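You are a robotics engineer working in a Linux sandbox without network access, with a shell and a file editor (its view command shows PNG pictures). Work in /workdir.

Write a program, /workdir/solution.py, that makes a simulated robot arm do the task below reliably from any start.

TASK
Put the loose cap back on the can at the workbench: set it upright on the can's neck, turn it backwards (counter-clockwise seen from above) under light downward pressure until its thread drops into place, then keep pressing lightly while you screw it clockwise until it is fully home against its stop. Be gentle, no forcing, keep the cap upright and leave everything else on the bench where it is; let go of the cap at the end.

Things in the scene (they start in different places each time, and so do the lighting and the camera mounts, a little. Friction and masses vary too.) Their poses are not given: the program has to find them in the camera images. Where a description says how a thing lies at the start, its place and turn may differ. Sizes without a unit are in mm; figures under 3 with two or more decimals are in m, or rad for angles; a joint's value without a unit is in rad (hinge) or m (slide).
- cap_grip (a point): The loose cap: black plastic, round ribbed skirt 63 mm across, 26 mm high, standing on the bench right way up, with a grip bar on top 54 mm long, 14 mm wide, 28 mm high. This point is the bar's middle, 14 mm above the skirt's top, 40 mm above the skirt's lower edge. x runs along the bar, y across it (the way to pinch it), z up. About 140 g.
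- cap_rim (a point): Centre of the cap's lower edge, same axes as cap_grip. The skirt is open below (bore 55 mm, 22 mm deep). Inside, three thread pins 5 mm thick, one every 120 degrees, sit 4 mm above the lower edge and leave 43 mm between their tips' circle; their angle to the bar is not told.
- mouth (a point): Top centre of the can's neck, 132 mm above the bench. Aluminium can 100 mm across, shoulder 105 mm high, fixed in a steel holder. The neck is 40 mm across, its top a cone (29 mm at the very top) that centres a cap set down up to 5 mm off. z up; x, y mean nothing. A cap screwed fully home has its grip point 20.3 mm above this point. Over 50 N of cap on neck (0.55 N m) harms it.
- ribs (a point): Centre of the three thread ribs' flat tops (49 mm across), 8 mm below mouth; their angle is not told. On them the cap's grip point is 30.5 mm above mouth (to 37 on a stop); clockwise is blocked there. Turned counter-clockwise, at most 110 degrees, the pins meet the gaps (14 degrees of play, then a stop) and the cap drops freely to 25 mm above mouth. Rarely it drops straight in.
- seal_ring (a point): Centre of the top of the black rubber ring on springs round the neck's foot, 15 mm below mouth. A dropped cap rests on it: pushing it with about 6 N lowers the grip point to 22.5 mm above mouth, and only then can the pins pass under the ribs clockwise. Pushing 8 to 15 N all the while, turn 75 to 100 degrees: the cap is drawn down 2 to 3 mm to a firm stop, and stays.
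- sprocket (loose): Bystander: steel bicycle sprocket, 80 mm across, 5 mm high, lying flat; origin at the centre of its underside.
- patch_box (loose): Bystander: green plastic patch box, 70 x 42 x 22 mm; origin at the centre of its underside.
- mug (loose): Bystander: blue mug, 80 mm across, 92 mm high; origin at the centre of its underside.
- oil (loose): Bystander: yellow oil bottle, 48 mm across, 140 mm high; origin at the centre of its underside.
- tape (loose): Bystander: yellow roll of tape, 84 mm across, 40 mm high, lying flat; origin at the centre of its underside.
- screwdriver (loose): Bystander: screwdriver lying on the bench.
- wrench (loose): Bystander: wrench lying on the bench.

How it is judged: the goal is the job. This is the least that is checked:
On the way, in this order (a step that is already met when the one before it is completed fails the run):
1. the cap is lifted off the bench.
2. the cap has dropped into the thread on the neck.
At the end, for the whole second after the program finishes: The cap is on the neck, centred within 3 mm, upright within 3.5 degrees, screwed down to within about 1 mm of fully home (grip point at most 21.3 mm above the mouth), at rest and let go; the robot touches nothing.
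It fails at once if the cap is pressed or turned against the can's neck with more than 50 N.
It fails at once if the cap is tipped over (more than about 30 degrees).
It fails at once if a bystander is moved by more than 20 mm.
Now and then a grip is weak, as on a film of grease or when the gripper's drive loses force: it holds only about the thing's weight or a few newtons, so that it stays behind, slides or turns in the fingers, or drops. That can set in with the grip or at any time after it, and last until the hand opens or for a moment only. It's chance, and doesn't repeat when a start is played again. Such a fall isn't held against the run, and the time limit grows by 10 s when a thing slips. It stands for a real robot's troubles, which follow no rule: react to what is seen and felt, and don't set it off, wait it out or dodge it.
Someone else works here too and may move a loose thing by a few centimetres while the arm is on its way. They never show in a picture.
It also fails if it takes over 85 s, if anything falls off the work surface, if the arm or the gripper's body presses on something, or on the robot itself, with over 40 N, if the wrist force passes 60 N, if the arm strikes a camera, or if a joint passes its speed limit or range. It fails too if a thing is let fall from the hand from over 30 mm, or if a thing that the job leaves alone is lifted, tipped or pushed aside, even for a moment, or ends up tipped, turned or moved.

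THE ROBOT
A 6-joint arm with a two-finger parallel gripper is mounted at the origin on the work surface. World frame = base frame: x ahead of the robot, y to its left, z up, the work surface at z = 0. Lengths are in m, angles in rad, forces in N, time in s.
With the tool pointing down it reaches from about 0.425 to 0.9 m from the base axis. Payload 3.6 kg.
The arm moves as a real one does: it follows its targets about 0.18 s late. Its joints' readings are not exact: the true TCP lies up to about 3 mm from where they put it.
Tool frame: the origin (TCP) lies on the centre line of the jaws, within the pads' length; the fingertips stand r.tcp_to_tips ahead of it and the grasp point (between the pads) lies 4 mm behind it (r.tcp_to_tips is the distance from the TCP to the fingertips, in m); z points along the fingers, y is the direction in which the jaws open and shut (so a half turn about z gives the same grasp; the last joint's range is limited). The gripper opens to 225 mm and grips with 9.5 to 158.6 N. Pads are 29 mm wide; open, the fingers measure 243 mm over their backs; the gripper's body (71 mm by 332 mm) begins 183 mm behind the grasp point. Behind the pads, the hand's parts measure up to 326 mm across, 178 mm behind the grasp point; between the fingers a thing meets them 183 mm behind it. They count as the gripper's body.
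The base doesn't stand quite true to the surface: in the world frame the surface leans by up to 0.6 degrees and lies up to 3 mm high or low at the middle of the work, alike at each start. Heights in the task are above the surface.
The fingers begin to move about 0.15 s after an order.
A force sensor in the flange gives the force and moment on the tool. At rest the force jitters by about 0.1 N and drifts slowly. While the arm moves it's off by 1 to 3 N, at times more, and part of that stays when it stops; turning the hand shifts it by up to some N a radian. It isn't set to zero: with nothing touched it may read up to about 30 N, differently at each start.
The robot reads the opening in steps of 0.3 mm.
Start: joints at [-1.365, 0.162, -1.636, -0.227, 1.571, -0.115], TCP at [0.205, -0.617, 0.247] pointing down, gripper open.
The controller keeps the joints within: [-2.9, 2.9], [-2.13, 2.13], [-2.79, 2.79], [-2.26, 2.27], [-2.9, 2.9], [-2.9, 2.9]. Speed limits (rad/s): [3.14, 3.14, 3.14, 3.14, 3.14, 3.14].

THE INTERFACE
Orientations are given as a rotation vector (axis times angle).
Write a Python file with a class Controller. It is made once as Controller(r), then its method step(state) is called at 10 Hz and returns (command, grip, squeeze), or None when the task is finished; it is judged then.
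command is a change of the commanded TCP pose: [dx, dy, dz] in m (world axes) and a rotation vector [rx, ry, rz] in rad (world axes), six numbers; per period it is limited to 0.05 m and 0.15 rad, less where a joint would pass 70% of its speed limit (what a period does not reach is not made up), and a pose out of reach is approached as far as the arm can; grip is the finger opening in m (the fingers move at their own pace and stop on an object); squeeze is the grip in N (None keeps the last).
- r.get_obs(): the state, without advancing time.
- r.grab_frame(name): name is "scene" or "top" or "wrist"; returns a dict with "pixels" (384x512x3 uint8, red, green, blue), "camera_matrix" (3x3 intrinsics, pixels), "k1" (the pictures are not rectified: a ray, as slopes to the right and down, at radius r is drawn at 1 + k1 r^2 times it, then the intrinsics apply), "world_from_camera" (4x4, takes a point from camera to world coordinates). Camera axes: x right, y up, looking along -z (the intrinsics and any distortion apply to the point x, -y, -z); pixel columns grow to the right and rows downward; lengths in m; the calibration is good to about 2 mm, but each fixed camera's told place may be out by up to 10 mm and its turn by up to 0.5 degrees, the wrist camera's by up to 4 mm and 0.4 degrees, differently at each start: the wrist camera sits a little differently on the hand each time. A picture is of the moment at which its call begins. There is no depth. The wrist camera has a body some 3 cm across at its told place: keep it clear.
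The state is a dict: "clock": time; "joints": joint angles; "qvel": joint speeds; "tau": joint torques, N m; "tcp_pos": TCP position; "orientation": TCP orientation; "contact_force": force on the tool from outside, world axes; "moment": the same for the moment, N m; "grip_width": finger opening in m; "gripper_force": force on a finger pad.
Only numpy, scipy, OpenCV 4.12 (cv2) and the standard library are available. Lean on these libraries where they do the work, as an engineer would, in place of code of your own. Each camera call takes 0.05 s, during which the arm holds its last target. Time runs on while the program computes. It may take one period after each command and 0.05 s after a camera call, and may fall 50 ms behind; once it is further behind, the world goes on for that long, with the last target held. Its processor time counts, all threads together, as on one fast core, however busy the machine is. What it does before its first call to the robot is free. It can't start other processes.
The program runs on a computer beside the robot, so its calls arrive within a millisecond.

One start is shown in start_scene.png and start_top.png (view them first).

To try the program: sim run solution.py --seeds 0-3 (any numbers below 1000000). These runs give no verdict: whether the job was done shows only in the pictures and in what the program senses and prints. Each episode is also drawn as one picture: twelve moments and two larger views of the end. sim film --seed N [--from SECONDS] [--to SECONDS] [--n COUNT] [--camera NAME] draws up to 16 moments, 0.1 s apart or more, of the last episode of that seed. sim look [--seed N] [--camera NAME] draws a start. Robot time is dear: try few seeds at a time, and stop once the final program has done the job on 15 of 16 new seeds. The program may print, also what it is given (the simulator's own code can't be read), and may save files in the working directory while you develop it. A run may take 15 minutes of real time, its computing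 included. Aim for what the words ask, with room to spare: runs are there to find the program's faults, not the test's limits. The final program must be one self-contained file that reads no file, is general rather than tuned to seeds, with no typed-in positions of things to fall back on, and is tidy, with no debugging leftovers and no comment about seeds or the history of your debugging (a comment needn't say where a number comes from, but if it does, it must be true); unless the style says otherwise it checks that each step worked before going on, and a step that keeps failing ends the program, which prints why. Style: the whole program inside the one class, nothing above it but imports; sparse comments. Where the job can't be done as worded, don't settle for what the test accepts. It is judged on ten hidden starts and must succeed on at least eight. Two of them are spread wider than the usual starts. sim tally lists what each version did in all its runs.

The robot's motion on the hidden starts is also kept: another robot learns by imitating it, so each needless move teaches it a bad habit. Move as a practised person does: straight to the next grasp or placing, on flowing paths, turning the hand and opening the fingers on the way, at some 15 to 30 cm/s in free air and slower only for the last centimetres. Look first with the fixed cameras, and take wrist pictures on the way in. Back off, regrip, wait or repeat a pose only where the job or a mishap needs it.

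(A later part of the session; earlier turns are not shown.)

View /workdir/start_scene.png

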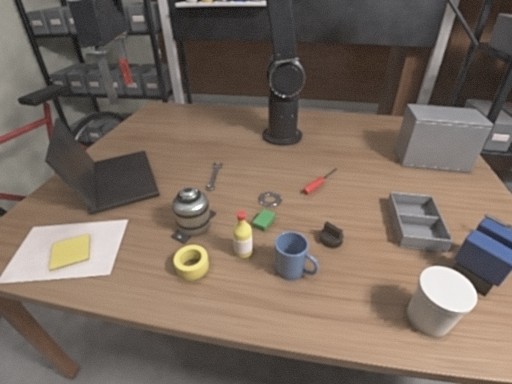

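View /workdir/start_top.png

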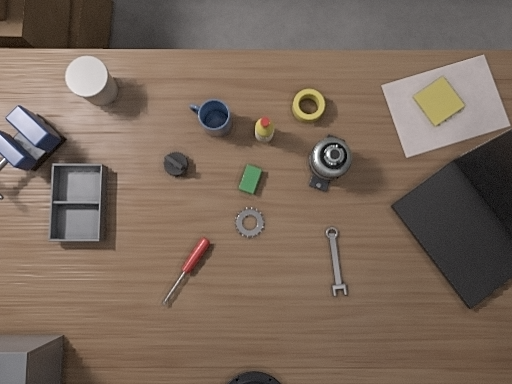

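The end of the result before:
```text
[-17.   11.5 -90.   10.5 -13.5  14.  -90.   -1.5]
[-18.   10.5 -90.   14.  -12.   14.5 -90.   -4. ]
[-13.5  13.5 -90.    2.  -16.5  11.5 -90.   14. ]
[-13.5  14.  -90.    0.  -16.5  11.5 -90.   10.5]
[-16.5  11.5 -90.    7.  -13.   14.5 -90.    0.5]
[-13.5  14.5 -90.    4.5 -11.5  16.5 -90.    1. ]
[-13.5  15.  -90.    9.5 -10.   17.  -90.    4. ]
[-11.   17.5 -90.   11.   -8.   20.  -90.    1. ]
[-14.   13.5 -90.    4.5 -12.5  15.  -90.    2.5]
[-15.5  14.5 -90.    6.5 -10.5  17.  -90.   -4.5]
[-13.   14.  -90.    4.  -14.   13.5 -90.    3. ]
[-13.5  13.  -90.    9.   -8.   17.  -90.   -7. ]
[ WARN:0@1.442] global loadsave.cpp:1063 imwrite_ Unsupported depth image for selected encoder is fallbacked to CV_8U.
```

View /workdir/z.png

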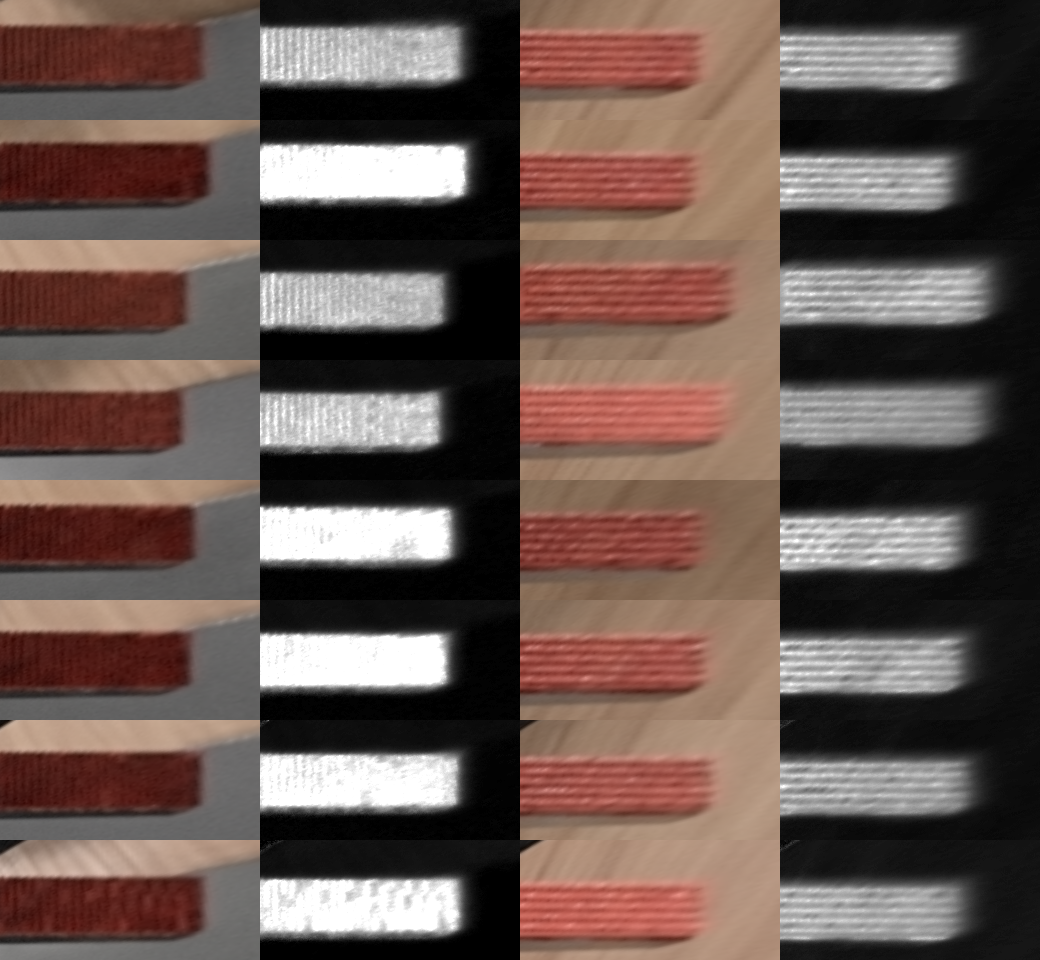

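```bash
cd /workdir; mkdir -p log; cat > ex1.py <<'E'
import numpy as np, cv2, pickle, os, time
from scipy.spatial.transform import Rotation as R
class Controller:
    DT=.1
    def __init__(s,r):
        s.r=r; s.script=s.run(); s.log=[]; s.frames=[]; s.tag=''
        s.grip=.05; s.sq=40.; s.vel=np.zeros(4); s.pose=None
    def step(s,st):
        s.st=st
        if s.pose is None:
            m=R.from_rotvec(st['orientation']).as_matrix()
            s.pose=np.r_[st['tcp_pos'],np.arctan2(m[1,0],m[0,0])]
        try: d=next(s.script)
        except StopIteration:
            pickle.dump((s.log,s.frames),open('/workdir/log/e_%d.pkl'%os.getpid(),'wb')); print(os.getpid()); return None
        s.pose=s.pose+d
        s.log.append((s.tag,st,s.pose.copy()))
        return np.r_[d[:3],0,0,d[3]],s.grip,s.sq
    def project(s,f,P):
        T=f['world_from_camera'];c=(P-T[:3,3])@T[:3,:3]
        u=c[...,:2]*[1,-1]/-c[...,2:]
        u=u*(1+f['k1']*(u*u).sum(-1,keepdims=True))
        K=f['camera_matrix'];return u*[K[0,0],K[1,1]]+K[:2,2]
    def plan(s,f,c,z,half,res):
        gx=c[0]+np.arange(-half[0],half[0]+res/2,res);gy=c[1]+np.arange(-half[1],half[1]+res/2,res)
        P=np.stack(np.broadcast_arrays(gx[:,None],gy[None],z),-1)
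        return cv2.remap(f['pixels'],s.project(f,P).astype(np.float32),None,cv2.INTER_LINEAR,borderMode=cv2.BORDER_REPLICATE).astype(np.float32),P
    def F(s,x,a,b,res):
        n=int(b/res)+1;y,xx=np.mgrid[-n:n+1,-n:n+1]*res;r=np.hypot(xx,y)
        k=((r>=a)&(r<=b)).astype(np.float32);return cv2.filter2D(x,-1,k/k.sum())
    def feats(s,im):
        r,g,b=cv2.split(im);v=(r+g+b)/3;mx=np.maximum(np.maximum(r,g),b);sat=(mx-np.minimum(np.minimum(r,g),b))/(mx+10)
        return v/np.median(v),np.clip((0.3-sat)/0.12,0,1)
    def cap(s,f,c,half,res):
        im,P=s.plan(f,c,.026,half,res);v,g=s.feats(im);m=g*np.clip((1.0-v)/.2,0,1)
        q=s.F(m,0,.031,res)-s.F(m,.033,.045,res);i=np.unravel_index(q.argmax(),q.shape);return P[i],q[i]
    def can(s,f,c,half,res):
        im,P=s.plan(f,c,.12,half,res);v,g=s.feats(im);v=np.minimum(v,1.3)
        q=(np.minimum(s.F(v,.013,.022,res),s.F(v,.036,.045,res))-s.F(v,.026,.031,res))*s.F(g,0,.045,res)
        i=np.unravel_index(q.argmax(),q.shape);return P[i],q[i]
    def bar(s,f,c):
        im,P=s.plan(f,c,.042,(.024,.024),.001);v=np.log(im.mean(-1)+20)
        gx=cv2.Sobel(v,-1,0,1);gy=cv2.Sobel(v,-1,1,0);d=(P-c)[...,:2];m=np.hypot(d[...,0],d[...,1])<.021
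        A=np.radians(np.arange(0,180,2));q=[]
        for a in A:
            n=np.array([-np.sin(a),np.cos(a)]);t=(d[m]@n*1000+24.5).astype(int)
            q.append((np.bincount(t,gx[m]*n[0]+gy[m]*n[1])**2).sum())
        return A[np.argmax(q)]
    def shot(s,n='wrist'):
        st=s.r.get_obs();f=s.r.grab_frame(n);s.frames.append((s.tag,n,st,f));return f
    def fly(s,goal,prof):
        p=s.pose;e=goal-p;d=np.hypot(*e[:2]);u=e[:2]/max(d,1e-9)
        rad=np.hypot(*p[:2]);rm=min(.46,np.hypot(*goal[:2]));t=-p[:2]@u
        if 0<t<d and np.hypot(*(p[:2]+t*u))<rm:
            a=np.arctan2(-p[1],-p[0])-np.sign(p[0]*u[1]-p[1]*u[0])*np.arcsin(min(1,rm/rad));u=np.array([np.cos(a),np.sin(a)])
        sp=lambda d,v,a,k:np.sign(d)*min(v,np.sqrt(2*a*abs(d)),k*abs(d))
        z=np.interp(d,*prof)
        w=np.r_[u*sp(d,.28,.35,4),sp(z-p[2],.22,.3,4),sp(e[3],1.2,1.5,4)]
        lim=np.array([.6,.6,.6,3])*s.DT
        s.vel+=np.clip(w-s.vel,-lim,lim);return s.vel*s.DT
    def run(s):
        s.tag='start';f=s.shot('top');s.shot();
        cap,_=s.cap(f,(.62,0),(.33,.54),.003);can,_=s.can(f,(.62,0),(.33,.54),.003);b=s.bar(f,cap)
        print(cap,can,b,s.r.get_obs()['clock'])
        az=np.arctan2(cap[1],cap[0]);yaw=b+np.pi*np.round((az-.4-b)/np.pi)
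        s.tag='tocap';k=0
        while 1:
            goal=np.r_[cap[:2],.040,yaw];k+=1
            d=np.hypot(*(s.pose-goal)[:2])
            if k%2==0:
                f=s.shot()
                if d<.06 and s.pose[2]>.11:
                    c,q=s.cap(f,cap,(.06,.06),.001);bb=s.bar(f,c);print(c,q,bb)
                    if q>.5: cap=c;yaw=bb+np.pi*np.round((yaw-bb)/np.pi)
            if np.abs(goal-s.pose)[:3].max()<.0005:break
            yield s.fly(goal,([.003,.025,.25],[.040,.17,.25]))
        s.vel[:]=0;s.tag='close';s.grip=0.
        for i in range(12):
            yield np.zeros(4)
        s.shot();s.tag='tocan'
        for i in range(6): yield s.fly(np.r_[s.pose[:2],.21,yaw],([0,1],[.21,.21]))
        yaw=np.arctan2(can[1],can[0])-.2
        while 1:
            goal=np.r_[can[:2],.19,yaw];k+=1
            d=np.hypot(*(s.pose-goal)[:2])
            f=s.shot()
            if .07<d<.15:
                c,q=s.can(f,can,(.06,.06),.001);print(c,q)
                if q>.4:can=c
            if np.abs(goal-s.pose).max()<.0005:break
            yield s.fly(goal,([.003,.025],[.19,.21]))
        s.tag='still'
        for i in range(5): yield np.zeros(4)
        s.shot();f0=s.st['contact_force'];s.tag='down'
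        while s.st['contact_force'][2]-f0[2]<4 and s.pose[2]>.15: yield np.array([0,0,-.0008 if s.pose[2]>.176 else -.0003,0])
        s.tag='hold'
        for i in range(10): yield np.zeros(4)
        s.shot();s.tag='ccw'
        for i in range(60):
            fz=s.st['contact_force'][2]-f0[2]
            if abs(s.st['moment'][2]-s.log[-i-25][1]['moment'][2])>.2:break
            yield np.array([0,0,np.clip((fz-5)*2e-5,-.0004,.0004),.035])
        s.tag='hold'
        for i in range(10): yield np.zeros(4)
        s.shot()
E
time sim run ex1.py --seeds 0-2
```

```text
seed 0: ran (21.3 s)
  peaks (forces smoothed over 0.04 s; joint_speed as a share of its limit): {'wrist_N': 8.62, 'joint_speed': 0.28}
  printed:
    [ 0.476 -0.057  0.026] [0.497 0.255 0.12 ] 2.5830872929516078 0.1
    [ 0.466 -0.061  0.026] 0.92123556 2.6179938779914944
    [ 0.466 -0.06   0.026] 0.95410585 2.5830872929516078
    [ 0.466 -0.06   0.026] 0.95744735 2.6179938779914944
    [0.485 0.244 0.12 ] 0.2996661
    [0.485 0.246 0.12 ] 0.38371453
    [0.485 0.247 0.12 ] 0.42157343
    2814
seed 1: ran (23.46 s, 0.06 s of it while the program computed)
  peaks (forces smoothed over 0.04 s; joint_speed as a share of its limit): {'wrist_N': 16.6, 'joint_speed': 0.24}
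  printed:
    [0.449 0.333 0.026] [ 0.578 -0.258  0.12 ] 1.0821041362364843 0.1583
    [0.45  0.318 0.026] 0.9024303 1.0821041362364843
    [0.451 0.319 0.026] 0.9212252 1.0821041362364843
    [0.452 0.319 0.026] 0.91413844 1.0821041362364843
    [ 0.586 -0.269  0.12 ] 0.47182637
    [ 0.586 -0.269  0.12 ] 0.43559524
    [ 0.586 -0.27   0.12 ] 0.47715092
    2816
seed 2: ran (25.95 s)
  peaks (forces smoothed over 0.04 s; joint_speed as a share of its limit): {'wrist_N': 8.29, 'joint_speed': 0.2}; upsets: ['cap was moved 19 mm at 4.5 s']
  printed:
    [0.662 0.201 0.026] [ 0.407 -0.261  0.12 ] 2.5132741228718345 0.1
    [0.647 0.197 0.026] 0.8681791 2.5132741228718345
    [0.648 0.197 0.026] 0.9350657 2.5132741228718345
    [0.665 0.188 0.026] 0.95526 2.5132741228718345
    [0.666 0.188 0.026] 0.9564235 2.5132741228718345
    [ 0.396 -0.264  0.12 ] 0.56748295
    [ 0.396 -0.264  0.12 ] 0.5698632
    [ 0.396 -0.264  0.12 ] 0.6080913
    2818
seed 0 drawn, picture: /workdir/pics/film_15_0.png
seed 1 drawn, picture: /workdir/pics/film_15_1.png
seed 2 drawn, picture: /workdir/pics/film_15_2.png
3 run

real	1m56.238s
user	0m0.073s
sys	0m0.018s
```

View /workdir/pics/film_15_1.png

```bash
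cd /workdir; cat > l.py <<'E'
import pickle,sys,numpy as np,cv2
from scipy.spatial.transform import Rotation as R
np.set_printoptions(precision=2,suppress=True,linewidth=200)
L,F=pickle.load(open(sys.argv[1],'rb'))
f0=[x for x in L if x[0]=='still'][-1][1]
for i,(t,st,p) in enumerate(L):
    if t in sys.argv[2].split(',') or (t=='tocap' and i%5==0):
        m=R.from_rotvec(st['orientation']).as_matrix()
        print(t,'%.2f'%st['clock'],p[:3]*1000,(st['tcp_pos']-p[:3])*1000,'%.1f %.1f'%(np.degrees(p[3]),np.degrees(np.arctan2(m[1,0],m[0,0]))),st['contact_force']-f0['contact_force'],'%.3f %.3f %.3f'%tuple(st['moment']-f0['moment']),'%.1f %.1f'%(st['grip_width']*1000,st['gripper_force']),m[:2,2]*57.3)
E
python3 l.py log/e_2816.pkl close,tocan,still,down,hold,ccw
python3 - <<'E'
import pickle,cv2,numpy as np
L,F=pickle.load(open('/workdir/log/e_2816.pkl','rb'))
a=[f for f in F if f[0]=='tocap'][-9::2]+[f for f in F if f[0]=='close']+[f for f in F if f[0]=='tocan'][-18:-5:3]+F[-1:]
im=[f[3]['pixels'][...,::-1] for f in a]
cv2.imwrite('/workdir/z.png',np.vstack([np.hstack(im[i:i+3]) for i in range(0,12,3)]))
E
```

View /workdir/z.png

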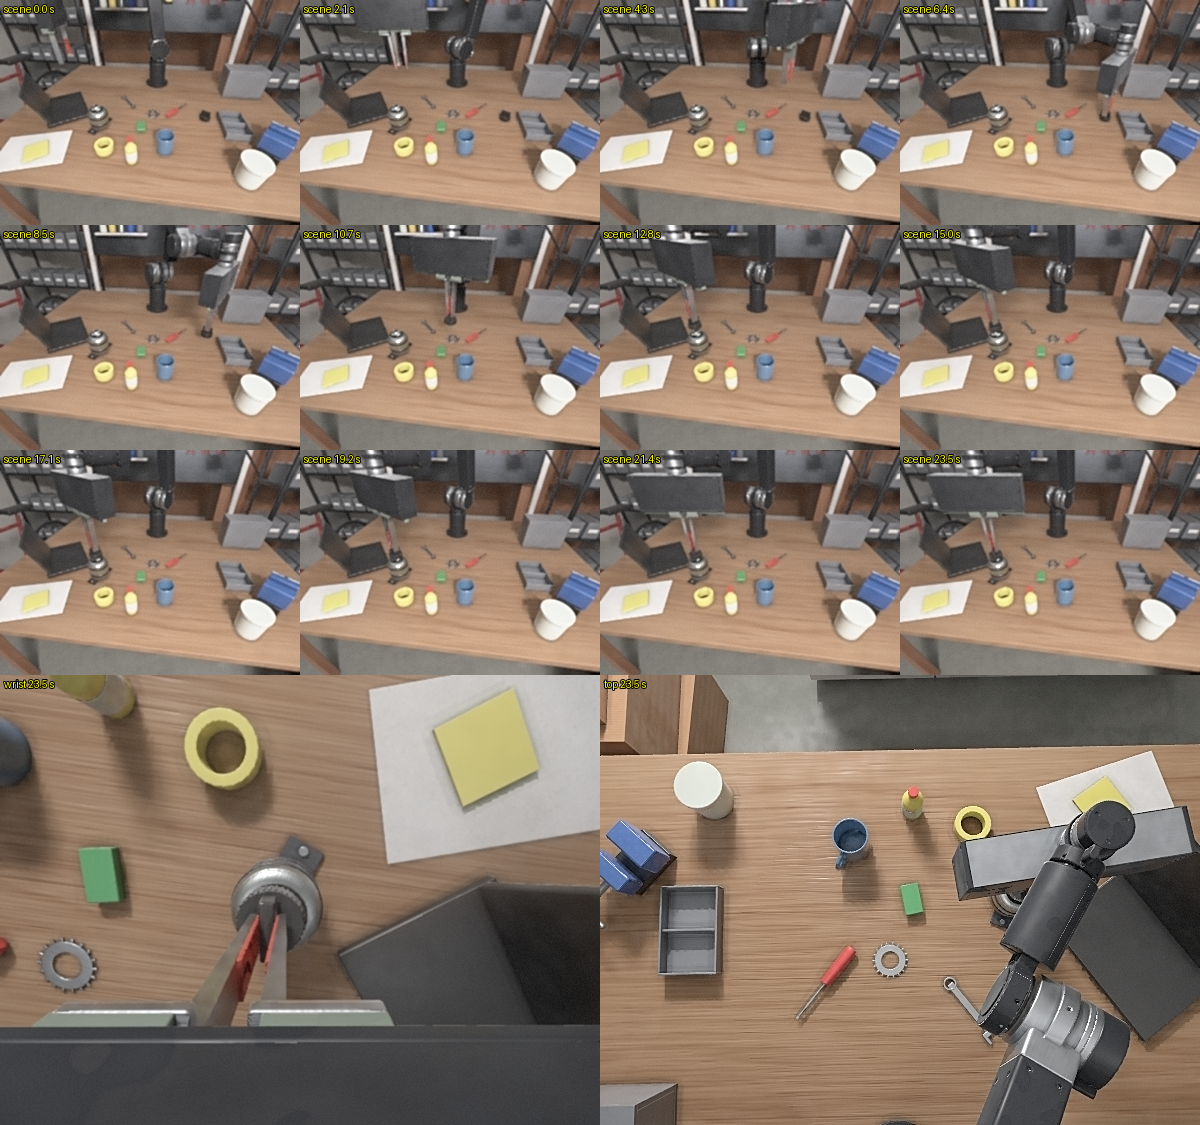

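```text
tocap 0.00 [ 210.93 -610.58  247.62] [-6.   -6.   -1.59] -69.9 -71.6 [-2.31 -2.89  1.  ] 0.039 -0.033 0.084 224.9 0.0 [-0.01  0.05]
tocap 0.76 [ 270.76 -505.89  249.81] [-30.34 -64.24   0.97] -40.7 -58.1 [-1.63 -2.84 -0.98] -0.156 0.020 0.029 170.1 0.0 [ 0.01 -0.02]
tocap 1.41 [ 330.23 -379.14  249.99] [-26.58 -62.94   3.29] -6.3 -22.7 [0.69 0.2  1.39] -0.126 0.073 -0.034 82.3 0.0 [ 0.16 -0.32]
tocap 2.01 [ 389.69 -252.4   250.  ] [-28.38 -67.66   3.09] 28.1 10.3 [-1.33  2.54  0.57] -0.155 0.136 -0.050 50.1 0.0 [ 0.22 -0.26]
tocap 2.66 [ 443.63 -123.42  250.  ] [-20.25 -64.28   2.97] 56.4 45.2 [-2.98  5.07  3.3 ] -0.243 0.098 -0.027 50.1 0.0 [ 0.28 -0.18]
tocap 3.26 [459.8  15.1 250. ] [ -0.54 -73.01   2.97] 61.6 60.6 [-3.44  6.08  0.35] -0.275 0.049 0.019 50.1 0.0 [ 0.32 -0.09]
tocap 3.91 [455.05 155.02 242.39] [ -0.73 -66.95   7.18] 62.0 62.3 [-6.41  5.65  0.32] -0.225 0.041 0.015 50.1 0.0 [-0.1 -0. ]
tocap 4.51 [450.58 286.49 199.33] [ -0.48 -65.43  24.26] 62.0 62.4 [-4.49  6.68  2.77] -0.216 0.018 0.012 50.1 0.0 [-0.11 -0.03]
tocap 5.16 [450.31 321.19 127.35] [ 2.81 -0.93 50.81] 62.0 62.1 [-4.69  6.72  4.26] 0.003 0.021 0.013 50.1 0.0 [0.42 0.22]
tocap 5.76 [451.82 319.17  50.45] [ 2.    4.04 32.99] 62.0 62.1 [-5.    7.41  0.92] -0.149 0.035 0.011 50.1 0.0 [0.35 0.18]
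tocap 6.41 [451.99 319.01  40.81] [0.21 0.09 3.06] 62.0 61.9 [-4.75  6.95  1.8 ] -0.157 0.043 0.035 50.1 0.0 [0.04 0.02]
close 6.66 [451.99 319.01  40.49] [ 0.18 -0.25  1.23] 62.0 62.0 [-4.56  6.76  1.48] -0.146 0.025 0.020 50.1 0.0 [0.02 0.01]
close 6.76 [451.99 319.01  40.49] [ 0.12 -0.28  0.81] 62.0 62.0 [-4.47  6.92  1.76] -0.145 0.044 0.016 50.1 0.0 [0.01 0.01]
close 6.86 [451.99 319.01  40.49] [ 0.13 -0.31  0.67] 62.0 62.0 [-4.5   7.53  1.55] -0.114 0.042 0.023 47.1 0.0 [0.01 0.  ]
close 6.96 [451.99 319.01  40.49] [ 0.09 -0.29  0.59] 62.0 62.0 [-4.62  7.44  1.67] -0.122 0.034 0.009 35.5 0.0 [0.01 0.01]
close 7.06 [451.99 319.01  40.49] [ 0.09 -0.3   0.54] 62.0 62.0 [-4.53  7.32  1.55] -0.114 0.026 0.017 22.2 0.0 [0.01 0.  ]
close 7.16 [451.99 319.01  40.49] [ 0.13 -0.28  0.58] 62.0 62.0 [-4.56  7.26  2.13] -0.154 0.062 -0.007 13.9 39.9 [0.01 0.01]
close 7.26 [451.99 319.01  40.49] [ 0.07 -0.26  0.54] 62.0 62.0 [-4.81  6.85  2.46] -0.142 0.124 0.020 13.9 40.0 [0.01 0.01]
close 7.36 [451.99 319.01  40.49] [ 0.12 -0.28  0.57] 62.0 62.0 [-4.93  6.8   2.59] -0.139 0.125 -0.017 13.9 40.0 [0.01 0.01]
close 7.46 [451.99 319.01  40.49] [ 0.14 -0.31  0.56] 62.0 62.0 [-4.69  6.8   2.6 ] -0.144 0.124 0.013 13.9 40.0 [0.01 0.01]
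close 7.56 [451.99 319.01  40.49] [ 0.13 -0.25  0.58] 62.0 62.0 [-4.77  6.8   2.45] -0.158 0.119 0.023 13.9 40.0 [0.01 0.01]
close 7.66 [451.99 319.01  40.49] [ 0.12 -0.26  0.57] 62.0 62.0 [-5.1   6.94  2.64] -0.140 0.125 0.006 13.9 40.0 [0.01 0.01]
close 7.76 [451.99 319.01  40.49] [ 0.14 -0.27  0.59] 62.0 62.0 [-4.8   6.76  2.32] -0.168 0.105 0.022 13.9 40.0 [0.01 0.01]
tocan 7.86 [451.99 319.01  46.49] [ 0.14 -0.27 -5.42] 62.0 62.0 [-4.63  6.78  2.4 ] -0.161 0.109 0.001 13.9 40.0 [0.02 0.01]
tocan 8.01 [451.99 319.01  58.49] [  0.14  -0.31 -17.43] 62.0 62.0 [-4.83  6.94  2.49] -0.143 0.127 0.009 13.9 40.0 [0.01 0.  ]
tocan 8.11 [451.99 319.01  76.49] [ -1.79  -1.28 -35.33] 62.0 62.0 [-2.91  7.69  0.83] 0.025 -0.340 -0.003 13.9 40.0 [-0.2  -0.11]
tocan 8.21 [451.99 319.01  98.49] [ -4.83  -2.84 -51.68] 62.0 62.0 [-5.16  7.61 -4.68] -0.183 0.114 -0.002 13.9 40.0 [-0.59 -0.3 ]
tocan 8.31 [451.99 319.01 120.49] [ -4.19  -2.51 -59.68] 62.0 62.0 [-5.64  7.81 -1.72] -0.122 0.001 0.001 13.9 40.0 [-0.55 -0.28]
tocan 8.41 [451.99 319.01 142.49] [ -3.6   -2.2  -63.29] 62.0 62.0 [-3.32  6.28 -0.75] -0.124 0.017 0.025 13.9 40.0 [-0.52 -0.27]
tocan 8.51 [457.97 313.01 162.61] [ -9.02   4.05 -62.71] 60.3 62.0 [-4.2   6.68 -1.43] -0.126 0.002 0.007 13.9 40.0 [-0.5  -0.26]
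tocan 8.66 [463.73 301.01 179.48] [-13.72  16.07 -51.1 ] 56.8 61.9 [-6.45  8.29 -1.3 ] 0.025 0.109 0.014 13.9 40.0 [-0.42 -0.21]
tocan 8.81 [469.33 283.01 191.69] [-15.36  29.48 -41.7 ] 51.7 61.1 [-4.16  7.92 -0.89] 0.101 0.058 0.014 13.9 40.0 [-0.45 -0.22]
tocan 8.96 [474.85 259.01 199.01] [-15.37  43.31 -31.2 ] 44.8 58.2 [-5.36  9.04 -0.55] 0.161 0.043 0.038 13.9 40.0 [-0.46 -0.22]
tocan 9.11 [480.33 231.55 203.41] [-15.1   54.69 -21.96] 37.9 53.5 [-4.48  8.66 -0.06] 0.210 0.042 0.023 13.9 40.0 [-0.46 -0.2 ]
tocan 9.26 [485.8  204.09 206.04] [-14.99  60.23 -15.66] 31.1 47.3 [-3.13  9.48  0.1 ] 0.222 0.080 0.026 13.9 40.0 [-0.48 -0.19]
tocan 9.41 [491.28 176.63 207.63] [-13.21  62.41  -9.74] 24.2 40.6 [-3.86  9.09 -2.23] 0.142 0.140 0.004 13.9 40.0 [-0.31 -0.1 ]
tocan 9.56 [496.76 149.17 208.58] [-10.25  63.59  -3.96] 17.3 33.7 [-1.7   9.16  1.27] 0.164 0.044 -0.013 13.9 40.0 [0.03 0.01]
tocan 9.71 [502.24 121.71 209.15] [-10.11  63.56  -2.33] 10.4 26.9 [-1.83  7.71  0.86] 0.148 0.141 -0.001 13.9 40.0 [0.03 0.01]
tocan 9.86 [507.72  94.26 209.49] [-10.1   63.47  -1.48] 3.6 20.0 [-0.93  6.27  0.27] 0.156 0.125 -0.032 13.9 40.0 [0.03 0.01]
tocan 10.01 [513.2   66.8  209.69] [-10.12  63.38  -0.99] -3.3 13.1 [-0.97  6.61 -0.07] 0.171 0.121 -0.023 13.9 40.0 [0.03 0.01]
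tocan 10.16 [518.68  39.34 209.82] [-10.12  63.28  -0.71] -10.2 6.2 [-1.66  5.62  1.23] 0.166 0.091 -0.017 13.9 40.0 [0.02 0.  ]
tocan 10.31 [524.15  11.88 209.89] [-11.03  63.22  -0.88] -16.8 -0.6 [ 1.69  3.59 -0.05] 0.184 0.075 -0.010 13.9 40.0 [-0.01  0.  ]
tocan 10.46 [529.63 -15.58 209.93] [-13.25  63.3   -1.05] -22.5 -7.5 [0.89 4.37 2.92] 0.218 -0.071 -0.017 13.9 40.0 [-0.02  0.  ]
tocan 10.61 [535.11 -43.04 209.96] [-15.03  63.58  -2.12] -27.2 -14.1 [ 0.7   3.54 -1.18] 0.208 0.092 -0.007 13.9 40.0 [-0.16  0.02]
tocan 10.76 [540.59 -70.5  209.98] [-15.59  63.8   -2.33] -30.5 -20.0 [-1.47  4.47 -1.65] 0.224 0.096 -0.011 13.9 40.0 [-0.24  0.04]
tocan 10.91 [546.07 -97.96 209.99] [-16.22  64.15  -2.7 ] -32.5 -25.0 [-0.12  3.66  0.63] 0.203 0.064 -0.029 13.9 40.0 [-0.33  0.07]
tocan 11.06 [ 551.55 -125.42  209.99] [-16.55  64.41  -2.85] -33.7 -28.8 [-2.69  2.41  0.66] 0.188 0.019 -0.032 13.9 40.0 [-0.41  0.11]
tocan 11.21 [ 557.03 -152.87  209.99] [-16.25  64.46  -2.52] -34.4 -31.5 [-1.59  2.53 -0.42] 0.248 0.165 0.010 13.9 40.0 [-0.42  0.13]
tocan 11.36 [ 563.8  -180.04  210.  ] [-16.21  63.78  -1.51] -34.9 -33.4 [-0.17  2.87 -0.59] 0.244 0.082 -0.015 13.9 40.0 [-0.28  0.1 ]
tocan 11.51 [ 569.94 -204.62  210.  ] [-15.6   60.44  -0.63] -35.1 -34.2 [-0.6   0.9  -1.77] 0.206 0.115 -0.000 13.9 40.0 [-0.16  0.07]
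tocan 11.66 [ 575.12 -225.7   210.  ] [-13.45  53.93   0.1 ] -35.3 -34.7 [-1.64  0.28 -0.68] 0.151 0.090 0.025 13.9 40.0 [-0.05  0.03]
tocan 11.81 [ 579.38 -243.06  210.  ] [-10.47  45.53   0.89] -35.4 -35.1 [-0.6   1.55 -0.56] 0.097 0.077 0.015 13.9 40.0 [ 0.09 -0.04]
tocan 11.96 [ 582.03 -254.41  210.  ] [-6.57 34.15  1.8 ] -35.4 -35.2 [ 0.9  -0.01  1.02] 0.025 -0.037 0.010 13.9 40.0 [ 0.27 -0.14]
tocan 12.11 [ 583.62 -260.65  206.76] [-4.57 22.58  4.39] -35.5 -35.4 [-0.06  0.54 -1.74] 0.016 0.042 0.015 13.9 40.0 [ 0.14 -0.07]
tocan 12.26 [ 584.57 -264.39  202.48] [-2.87 13.5   8.22] -35.5 -35.4 [-0.26  0.79  0.44] -0.065 -0.013 -0.002 13.9 40.0 [ 0.08 -0.05]
tocan 12.41 [ 585.14 -266.63  198.5 ] [-3.05  8.73  8.71] -35.5 -35.5 [-0.39 -0.42  1.24] -0.058 -0.058 -0.001 13.9 40.0 [-0.15  0.09]
tocan 12.56 [ 585.49 -267.98  195.27] [-2.51  5.61  7.97] -35.5 -35.5 [-0.06  0.1  -0.01] -0.018 0.023 0.016 13.9 40.0 [-0.2   0.12]
tocan 12.71 [ 585.69 -268.79  193.16] [0.17 2.27 8.57] -35.5 -35.5 [-0.78 -0.24  0.57] 0.014 0.043 0.001 13.9 40.0 [ 0.08 -0.05]
tocan 12.86 [ 585.81 -269.27  191.9 ] [2.14 0.01 8.46] -35.5 -35.5 [-0.11 -0.08  0.59] -0.018 -0.044 -0.010 13.9 40.0 [ 0.29 -0.17]
tocan 13.01 [ 585.89 -269.56  191.14] [1.04 0.11 5.01] -35.5 -35.5 [-0.42 -0.78  0.12] -0.003 0.027 -0.003 13.9 40.0 [ 0.14 -0.08]
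tocan 13.16 [ 585.93 -269.74  190.68] [0.43 0.06 2.93] -35.5 -35.5 [-0.67 -0.05 -0.03] 0.003 0.033 -0.003 13.9 40.0 [ 0.06 -0.04]
tocan 13.31 [ 585.96 -269.84  190.41] [ 0.17 -0.04  1.87] -35.5 -35.5 [ 0.04  0.27 -0.06] 0.012 0.005 0.004 13.9 40.0 [ 0.03 -0.02]
still 13.46 [ 585.96 -269.84  190.41] [ 0.1  -0.16  1.08] -35.5 -35.5 [-0.05 -0.04  0.14] -0.006 0.025 0.014 13.9 40.0 [ 0.01 -0.01]
still 13.61 [ 585.96 -269.84  190.41] [ 0.09 -0.27  0.7 ] -35.5 -35.5 [-0.   -0.04  0.02] -0.001 0.032 0.004 13.9 40.0 [ 0.01 -0.01]
still 13.71 [ 585.96 -269.84  190.41] [ 0.08 -0.25  0.59] -35.5 -35.5 [-0.16  0.01 -0.06] -0.013 0.015 -0.019 13.9 40.0 [ 0.01 -0.  ]
still 13.81 [ 585.96 -269.84  190.41] [ 0.06 -0.28  0.55] -35.5 -35.5 [-0.1   0.07 -0.13] -0.002 0.005 -0.004 13.9 40.0 [ 0.01 -0.  ]
still 13.91 [ 585.96 -269.84  190.41] [ 0.08 -0.27  0.55] -35.5 -35.5 [0. 0. 0.] 0.000 0.000 0.000 13.9 40.0 [ 0.01 -0.  ]
down 14.01 [ 585.96 -269.84  189.61] [ 0.04 -0.23  1.28] -35.5 -35.5 [-0.08  0.12 -0.1 ] -0.001 0.026 0.010 13.9 40.0 [ 0. -0.]
down 14.16 [ 585.96 -269.84  188.81] [ 0.03 -0.26  2.04] -35.5 -35.5 [0.07 0.22 0.52] 0.001 0.012 0.005 13.9 40.0 [-0.  0.]
down 14.26 [ 585.96 -269.84  188.01] [ 0.06 -0.29  2.47] -35.5 -35.5 [-0.14 -0.29  0.42] -0.002 -0.002 -0.023 13.9 40.0 [ 0.01 -0.  ]
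down 14.36 [ 585.96 -269.84  187.21] [ 0.09 -0.3   2.6 ] -35.5 -35.5 [-0.59 -0.01  0.2 ] -0.001 0.016 -0.008 13.9 40.0 [ 0.01 -0.01]
down 14.46 [ 585.96 -269.84  186.41] [ 0.04 -0.3   2.62] -35.5 -35.5 [-0.5   0.44 -0.48] -0.001 0.022 -0.010 13.9 40.0 [ 0. -0.]
down 14.56 [ 585.96 -269.84  185.61] [ 0.05 -0.31  2.65] -35.5 -35.5 [-0.4   0.39 -0.3 ] 0.001 0.018 0.011 13.9 40.0 [ 0.01 -0.  ]
down 14.66 [ 585.96 -269.84  184.81] [ 0.03 -0.27  2.61] -35.5 -35.5 [-0.18  0.11 -0.11] -0.009 -0.002 0.007 13.9 40.0 [ 0. -0.]
down 14.76 [ 585.96 -269.84  184.01] [ 0.06 -0.28  2.66] -35.5 -35.5 [-0.02  0.27 -0.16] 0.015 0.028 -0.022 13.9 40.0 [ 0.01 -0.  ]
down 14.86 [ 585.96 -269.84  183.21] [ 0.06 -0.28  2.68] -35.5 -35.5 [-0.17  0.05  0.23] 0.012 -0.010 -0.002 13.9 40.0 [ 0.01 -0.  ]
down 14.96 [ 585.96 -269.84  182.41] [ 0.05 -0.28  2.65] -35.5 -35.5 [-0.5  -0.1  -0.22] 0.002 0.022 -0.015 13.9 40.0 [ 0. -0.]
down 15.06 [ 585.96 -269.84  181.61] [ 0.06 -0.29  2.64] -35.5 -35.5 [-0.19  0.11 -0.03] 0.019 0.030 0.016 13.9 40.0 [ 0.01 -0.  ]
down 15.16 [ 585.96 -269.84  180.81] [ 0.05 -0.26  2.63] -35.5 -35.5 [-0.44 -0.23  0.07] -0.016 0.011 0.000 13.9 40.0 [ 0. -0.]
down 15.26 [ 585.96 -269.84  180.01] [ 0.05 -0.27  2.63] -35.5 -35.5 [-0.29  0.07 -0.42] 0.004 0.021 0.008 13.9 40.0 [ 0. -0.]
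down 15.36 [ 585.96 -269.84  179.21] [ 0.07 -0.29  2.66] -35.5 -35.5 [-0.16 -0.32 -0.18] 0.012 0.028 -0.000 13.9 40.0 [ 0.01 -0.  ]
down 15.46 [ 585.96 -269.84  178.41] [ 0.04 -0.3   2.62] -35.5 -35.5 [-0.28 -0.26 -0.  ] 0.007 0.017 0.005 13.9 40.0 [ 0. -0.]
down 15.56 [ 585.96 -269.84  177.61] [ 0.08 -0.3   2.67] -35.5 -35.5 [-0.36 -0.32 -0.1 ] -0.002 0.023 -0.002 13.9 40.0 [ 0.01 -0.  ]
down 15.66 [ 585.96 -269.84  176.81] [ 0.06 -0.26  2.64] -35.5 -35.5 [-0.5   0.03 -0.31] -0.006 0.004 -0.007 13.9 40.0 [ 0. -0.]
down 15.76 [ 585.96 -269.84  176.01] [ 0.03 -0.28  2.63] -35.5 -35.5 [-0.51  0.26 -0.48] 0.013 0.007 0.005 13.9 40.0 [ 0. -0.]
down 15.86 [ 585.96 -269.84  175.21] [ 0.05 -0.28  2.64] -35.5 -35.5 [-0.82 -0.01 -0.2 ] -0.002 -0.001 0.016 13.9 40.0 [ 0. -0.]
down 15.96 [ 585.96 -269.84  174.91] [ 0.06 -0.28  2.13] -35.5 -35.5 [-0.72 -0.1   0.12] 0.006 0.024 -0.010 13.9 40.0 [ 0. -0.]
down 16.06 [ 585.96 -269.84  174.61] [ 0.05 -0.27  1.67] -35.5 -35.5 [-0.61 -0.54 -0.51] -0.006 0.012 -0.013 13.9 40.0 [ 0. -0.]
down 16.16 [ 585.96 -269.84  174.31] [ 0.03 -0.24  1.4 ] -35.5 -35.5 [-0.54 -0.04 -0.14] 0.001 -0.005 0.017 13.9 40.0 [ 0. -0.]
down 16.26 [ 585.96 -269.84  174.01] [ 0.08 -0.27  1.38] -35.5 -35.5 [-0.5  -0.14  0.14] -0.008 0.024 -0.012 13.9 40.0 [ 0.01 -0.  ]
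down 16.36 [ 585.96 -269.84  173.71] [ 0.06 -0.28  1.33] -35.5 -35.5 [-0.59 -0.11 -0.04] -0.009 0.021 -0.012 13.9 40.0 [ 0. -0.]
down 16.46 [ 585.96 -269.84  173.41] [ 0.05 -0.31  1.32] -35.5 -35.5 [-0.54 -0.28 -0.11] 0.005 -0.002 0.000 13.9 40.0 [ 0.01 -0.  ]
down 16.56 [ 585.96 -269.84  173.11] [ 0.04 -0.29  1.31] -35.5 -35.5 [-0.51 -0.17 -0.37] -0.004 -0.001 0.003 13.9 40.0 [ 0. -0.]
down 16.66 [ 585.96 -269.84  172.81] [ 0.06 -0.26  1.29] -35.5 -35.5 [-0.53 -0.02 -0.  ] 0.009 0.022 0.019 13.9 40.0 [ 0.01 -0.  ]
down 16.76 [ 585.96 -269.84  172.51] [ 0.06 -0.27  1.33] -35.5 -35.5 [-0.58 -0.16  0.1 ] -0.006 0.007 -0.001 13.9 40.0 [ 0.01 -0.  ]
down 16.86 [ 585.96 -269.84  172.21] [ 0.04 -0.29  1.31] -35.5 -35.5 [-0.45 -0.06 -0.1 ] -0.003 0.009 0.004 13.9 40.0 [ 0. -0.]
down 16.96 [ 585.96 -269.84  171.91] [ 0.03 -0.27  1.31] -35.5 -35.5 [-0.36 -0.23  0.2 ] -0.004 0.017 -0.003 13.9 40.0 [ 0. -0.]
down 17.06 [ 585.96 -269.84  171.61] [ 0.05 -0.27  1.31] -35.5 -35.5 [-0.63 -0.28  0.21] -0.007 0.004 0.003 13.9 40.0 [ 0. -0.]
down 17.16 [ 585.96 -269.84  171.31] [ 0.06 -0.27  1.31] -35.5 -35.5 [-0.41  0.1   0.21] -0.005 0.031 0.015 13.9 40.0 [ 0. -0.]
down 17.26 [ 585.96 -269.84  171.01] [ 0.05 -0.3   1.31] -35.5 -35.5 [-0.67 -0.24 -0.07] -0.012 0.019 -0.001 13.9 40.0 [ 0. -0.]
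down 17.36 [ 585.96 -269.84  170.71] [ 0.05 -0.29  1.29] -35.5 -35.5 [-0.23 -0.22 -0.06] -0.005 0.019 0.007 13.9 40.0 [ 0. -0.]
down 17.46 [ 585.96 -269.84  170.41] [ 0.05 -0.26  1.32] -35.5 -35.5 [-0.22 -0.14  0.18] 0.002 0.003 0.011 13.9 40.0 [ 0.01 -0.  ]
down 17.56 [ 585.96 -269.84  170.11] [ 0.08 -0.3   1.36] -35.5 -35.5 [-0.48  0.11  0.21] 0.010 0.004 0.002 13.9 40.0 [ 0.01 -0.01]
down 17.66 [ 585.96 -269.84  169.81] [ 0.17 -0.31  1.44] -35.5 -35.5 [-0.91  0.29  1.64] 0.047 0.151 -0.017 13.9 40.0 [ 0.02 -0.01]
down 17.76 [ 585.96 -269.84  169.51] [ 0.25 -0.41  1.64] -35.5 -35.5 [-0.9   0.81  3.2 ] 0.163 0.263 -0.029 13.9 40.0 [ 0.04 -0.02]
hold 17.86 [ 585.96 -269.84  169.51] [ 0.33 -0.43  1.43] -35.5 -35.5 [-0.92  1.24  5.12] 0.241 0.378 -0.024 13.9 40.0 [ 0.05 -0.03]
hold 17.96 [ 585.96 -269.84  169.51] [ 0.39 -0.48  1.27] -35.5 -35.5 [-1.39  1.56  6.23] 0.329 0.458 -0.034 13.9 40.0 [ 0.06 -0.04]
hold 18.06 [ 585.96 -269.84  169.51] [ 0.41 -0.5   1.14] -35.5 -35.5 [-1.28  1.55  7.03] 0.331 0.486 -0.034 13.9 40.0 [ 0.06 -0.04]
hold 18.16 [ 585.96 -269.84  169.51] [ 0.42 -0.5   1.12] -35.5 -35.5 [-1.5   1.22  6.94] 0.327 0.484 -0.045 13.9 40.0 [ 0.06 -0.04]
hold 18.26 [ 585.96 -269.84  169.51] [ 0.39 -0.51  1.07] -35.5 -35.5 [-1.3   1.34  6.94] 0.311 0.499 -0.038 13.9 40.0 [ 0.06 -0.04]
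hold 18.36 [ 585.96 -269.84  169.51] [ 0.41 -0.47  1.04] -35.5 -35.5 [-1.52  1.46  6.93] 0.309 0.482 -0.035 13.9 40.0 [ 0.06 -0.04]
hold 18.46 [ 585.96 -269.84  169.51] [ 0.44 -0.47  1.09] -35.5 -35.5 [-1.53  1.15  7.21] 0.329 0.474 -0.035 13.9 40.0 [ 0.06 -0.04]
hold 18.56 [ 585.96 -269.84  169.51] [ 0.42 -0.49  1.08] -35.5 -35.5 [-1.56  1.15  6.82] 0.311 0.465 -0.029 13.9 40.0 [ 0.06 -0.04]
hold 18.66 [ 585.96 -269.84  169.51] [ 0.4  -0.47  1.06] -35.5 -35.5 [-1.46  1.34  7.07] 0.334 0.487 -0.028 13.9 40.0 [ 0.06 -0.04]
hold 18.76 [ 585.96 -269.84  169.51] [ 0.4  -0.47  1.05] -35.5 -35.5 [-1.48  1.12  7.02] 0.305 0.479 -0.046 13.9 40.0 [ 0.06 -0.04]
ccw 18.86 [ 585.96 -269.84  169.55] [ 0.4  -0.49  1.02] -33.5 -35.5 [-1.5   1.17  7.06] 0.314 0.461 -0.041 13.9 40.0 [ 0.06 -0.04]
ccw 19.01 [ 585.96 -269.84  169.59] [ 0.42 -0.5   1.01] -31.5 -35.4 [-1.56  0.78  6.7 ] 0.139 0.449 -0.069 13.9 40.0 [ 0.06 -0.04]
ccw 19.11 [ 585.96 -269.84  169.61] [ 0.38 -0.53  0.94] -29.5 -34.3 [-1.96  0.14  5.89] -0.013 0.648 -0.054 13.9 40.0 [ 0.06 -0.04]
ccw 19.21 [ 585.96 -269.84  169.63] [ 0.42 -0.51  0.95] -27.5 -32.7 [-1.77  0.39  5.97] 0.002 0.595 -0.031 13.9 40.0 [ 0.06 -0.04]
ccw 19.31 [ 585.96 -269.84  169.64] [ 0.39 -0.5   0.92] -25.5 -30.8 [-1.17  0.51  5.3 ] 0.046 0.629 -0.033 13.9 40.0 [ 0.06 -0.04]
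ccw 19.41 [ 585.96 -269.84  169.63] [ 0.42 -0.53  0.95] -23.5 -28.9 [-1.17  0.4   4.55] 0.008 0.527 -0.043 13.9 40.0 [ 0.06 -0.04]
ccw 19.51 [ 585.96 -269.84  169.51] [ 0.35 -0.51  1.01] -21.5 -26.9 [-0.59 -1.92 -1.22] -0.965 0.181 -0.002 13.9 40.0 [ 0.05 -0.04]
ccw 19.61 [ 585.96 -269.84  169.41] [ 0.34 -0.51  1.08] -19.5 -24.9 [-2.15 -1.1   0.06] -0.750 0.685 -0.043 13.9 40.0 [ 0.05 -0.04]
ccw 19.71 [ 585.96 -269.84  169.32] [ 0.18 -0.44  0.99] -17.5 -22.9 [-2.9  -2.25  0.45] -1.019 0.834 -0.050 13.9 40.0 [ 0.03 -0.03]
ccw 19.81 [ 585.96 -269.84  169.23] [-0.2  -0.3   0.68] -15.5 -20.9 [-2.95 -2.38  0.31] -1.197 1.477 -0.095 13.9 40.0 [-0.   -0.01]
ccw 19.91 [ 585.96 -269.84  169.13] [-0.44 -0.47  0.64] -13.5 -18.9 [-3.86 -1.7   0.05] -1.297 1.630 -0.106 13.9 40.0 [-0.02 -0.01]
ccw 20.01 [ 585.96 -269.84  169.04] [-0.64 -0.65  0.3 ] -11.4 -16.9 [-4.06 -1.99  0.06] -1.397 1.563 -0.105 13.9 40.0 [-0.07 -0.01]
ccw 20.11 [ 585.96 -269.84  168.93] [-0.78 -0.86  0.23] -9.4 -14.9 [-4.54 -1.76 -0.26] -1.571 1.695 -0.066 13.9 40.0 [-0.09 -0.02]
ccw 20.21 [ 585.96 -269.84  168.84] [-0.88 -0.97  0.2 ] -7.4 -12.9 [-4.54 -1.67  0.4 ] -1.722 1.744 -0.105 13.9 40.0 [-0.11 -0.03]
ccw 20.31 [ 585.96 -269.84  168.74] [-0.95 -1.08  0.25] -5.4 -10.9 [-4.43 -2.5  -0.47] -1.860 1.780 -0.097 13.9 40.0 [-0.12 -0.04]
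ccw 20.41 [ 585.96 -269.84  168.63] [-1.02 -1.18  0.28] -3.4 -8.9 [-4.58 -2.31 -0.28] -1.994 1.758 -0.107 13.9 40.0 [-0.13 -0.05]
ccw 20.51 [ 585.96 -269.84  168.55] [-1.03 -1.27  0.21] -1.4 -6.9 [-3.99 -2.66  0.71] -2.220 1.798 -0.104 13.9 40.0 [-0.12 -0.06]
ccw 20.61 [ 585.96 -269.84  168.45] [-1.17 -1.29  0.12] 0.6 -4.9 [-4.79 -3.67 -0.12] -2.178 1.718 -0.081 13.9 40.0 [-0.13 -0.06]
ccw 20.71 [ 585.96 -269.84  168.35] [-1.16 -1.35  0.24] 2.6 -2.9 [-3.79 -2.96  0.13] -2.332 1.559 -0.098 13.9 40.0 [-0.13 -0.08]
ccw 20.81 [ 585.96 -269.84  168.26] [-1.02 -1.4   0.41] 4.6 -0.9 [-3.96 -3.06  0.15] -2.316 1.336 -0.096 13.9 40.0 [-0.11 -0.09]
ccw 20.91 [ 585.96 -269.84  168.18] [-0.95 -1.45  0.52] 6.6 1.1 [-4.79 -1.93  1.14] -1.864 1.576 -0.109 13.9 40.0 [-0.09 -0.1 ]
ccw 21.01 [ 585.96 -269.84  168.21] [-1.02 -1.41  0.43] 8.6 3.1 [-7.12  1.94  6.1 ] -0.986 2.840 -0.188 13.9 40.0 [-0.1  -0.09]
hold 21.11 [ 585.96 -269.84  168.21] [-0.99 -1.35  0.45] 8.6 5.1 [-9.49  6.03 15.92] 0.512 3.762 -0.365 13.9 40.0 [-0.1  -0.09]
hold 21.21 [ 585.96 -269.84  168.21] [-0.59 -1.57  0.71] 8.6 7.0 [-0.65  1.32  2.54] -1.043 -0.069 -0.013 13.9 40.0 [-0.04 -0.12]
hold 21.31 [ 585.96 -269.84  168.21] [-0.37 -1.67  0.89] 8.6 8.0 [-0.42  4.72  8.71] -0.065 0.034 -0.017 13.9 40.0 [-0.   -0.13]
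hold 21.41 [ 585.96 -269.84  168.21] [-0.24 -1.72  0.99] 8.6 8.4 [-0.22  4.36  9.47] -0.118 -0.059 -0.029 13.9 40.0 [ 0.02 -0.14]
hold 21.51 [ 585.96 -269.84  168.21] [-0.23 -1.74  0.99] 8.6 8.5 [-0.26  4.4   9.55] -0.148 -0.097 -0.016 13.9 40.0 [ 0.02 -0.14]
hold 21.61 [ 585.96 -269.84  168.21] [-0.22 -1.73  0.98] 8.6 8.5 [-0.24  4.41 10.03] -0.140 -0.130 -0.018 13.9 40.0 [ 0.02 -0.14]
hold 21.71 [ 585.96 -269.84  168.21] [-0.22 -1.76  1.01] 8.6 8.6 [-0.18  4.5   9.86] -0.125 -0.109 -0.010 13.9 40.0 [ 0.02 -0.14]
hold 21.81 [ 585.96 -269.84  168.21] [-0.21 -1.74  1.02] 8.6 8.6 [-0.05  4.27  9.98] -0.132 -0.107 -0.018 13.9 40.0 [ 0.02 -0.14]
hold 21.91 [ 585.96 -269.84  168.21] [-0.19 -1.71  0.98] 8.6 8.6 [-0.13  4.39  9.7 ] -0.123 -0.128 -0.031 13.9 40.0 [ 0.02 -0.14]
hold 22.01 [ 585.96 -269.84  168.21] [-0.21 -1.74  1.02] 8.6 8.6 [0.08 4.51 9.8 ] -0.146 -0.137 -0.042 13.9 40.0 [ 0.02 -0.14]
```

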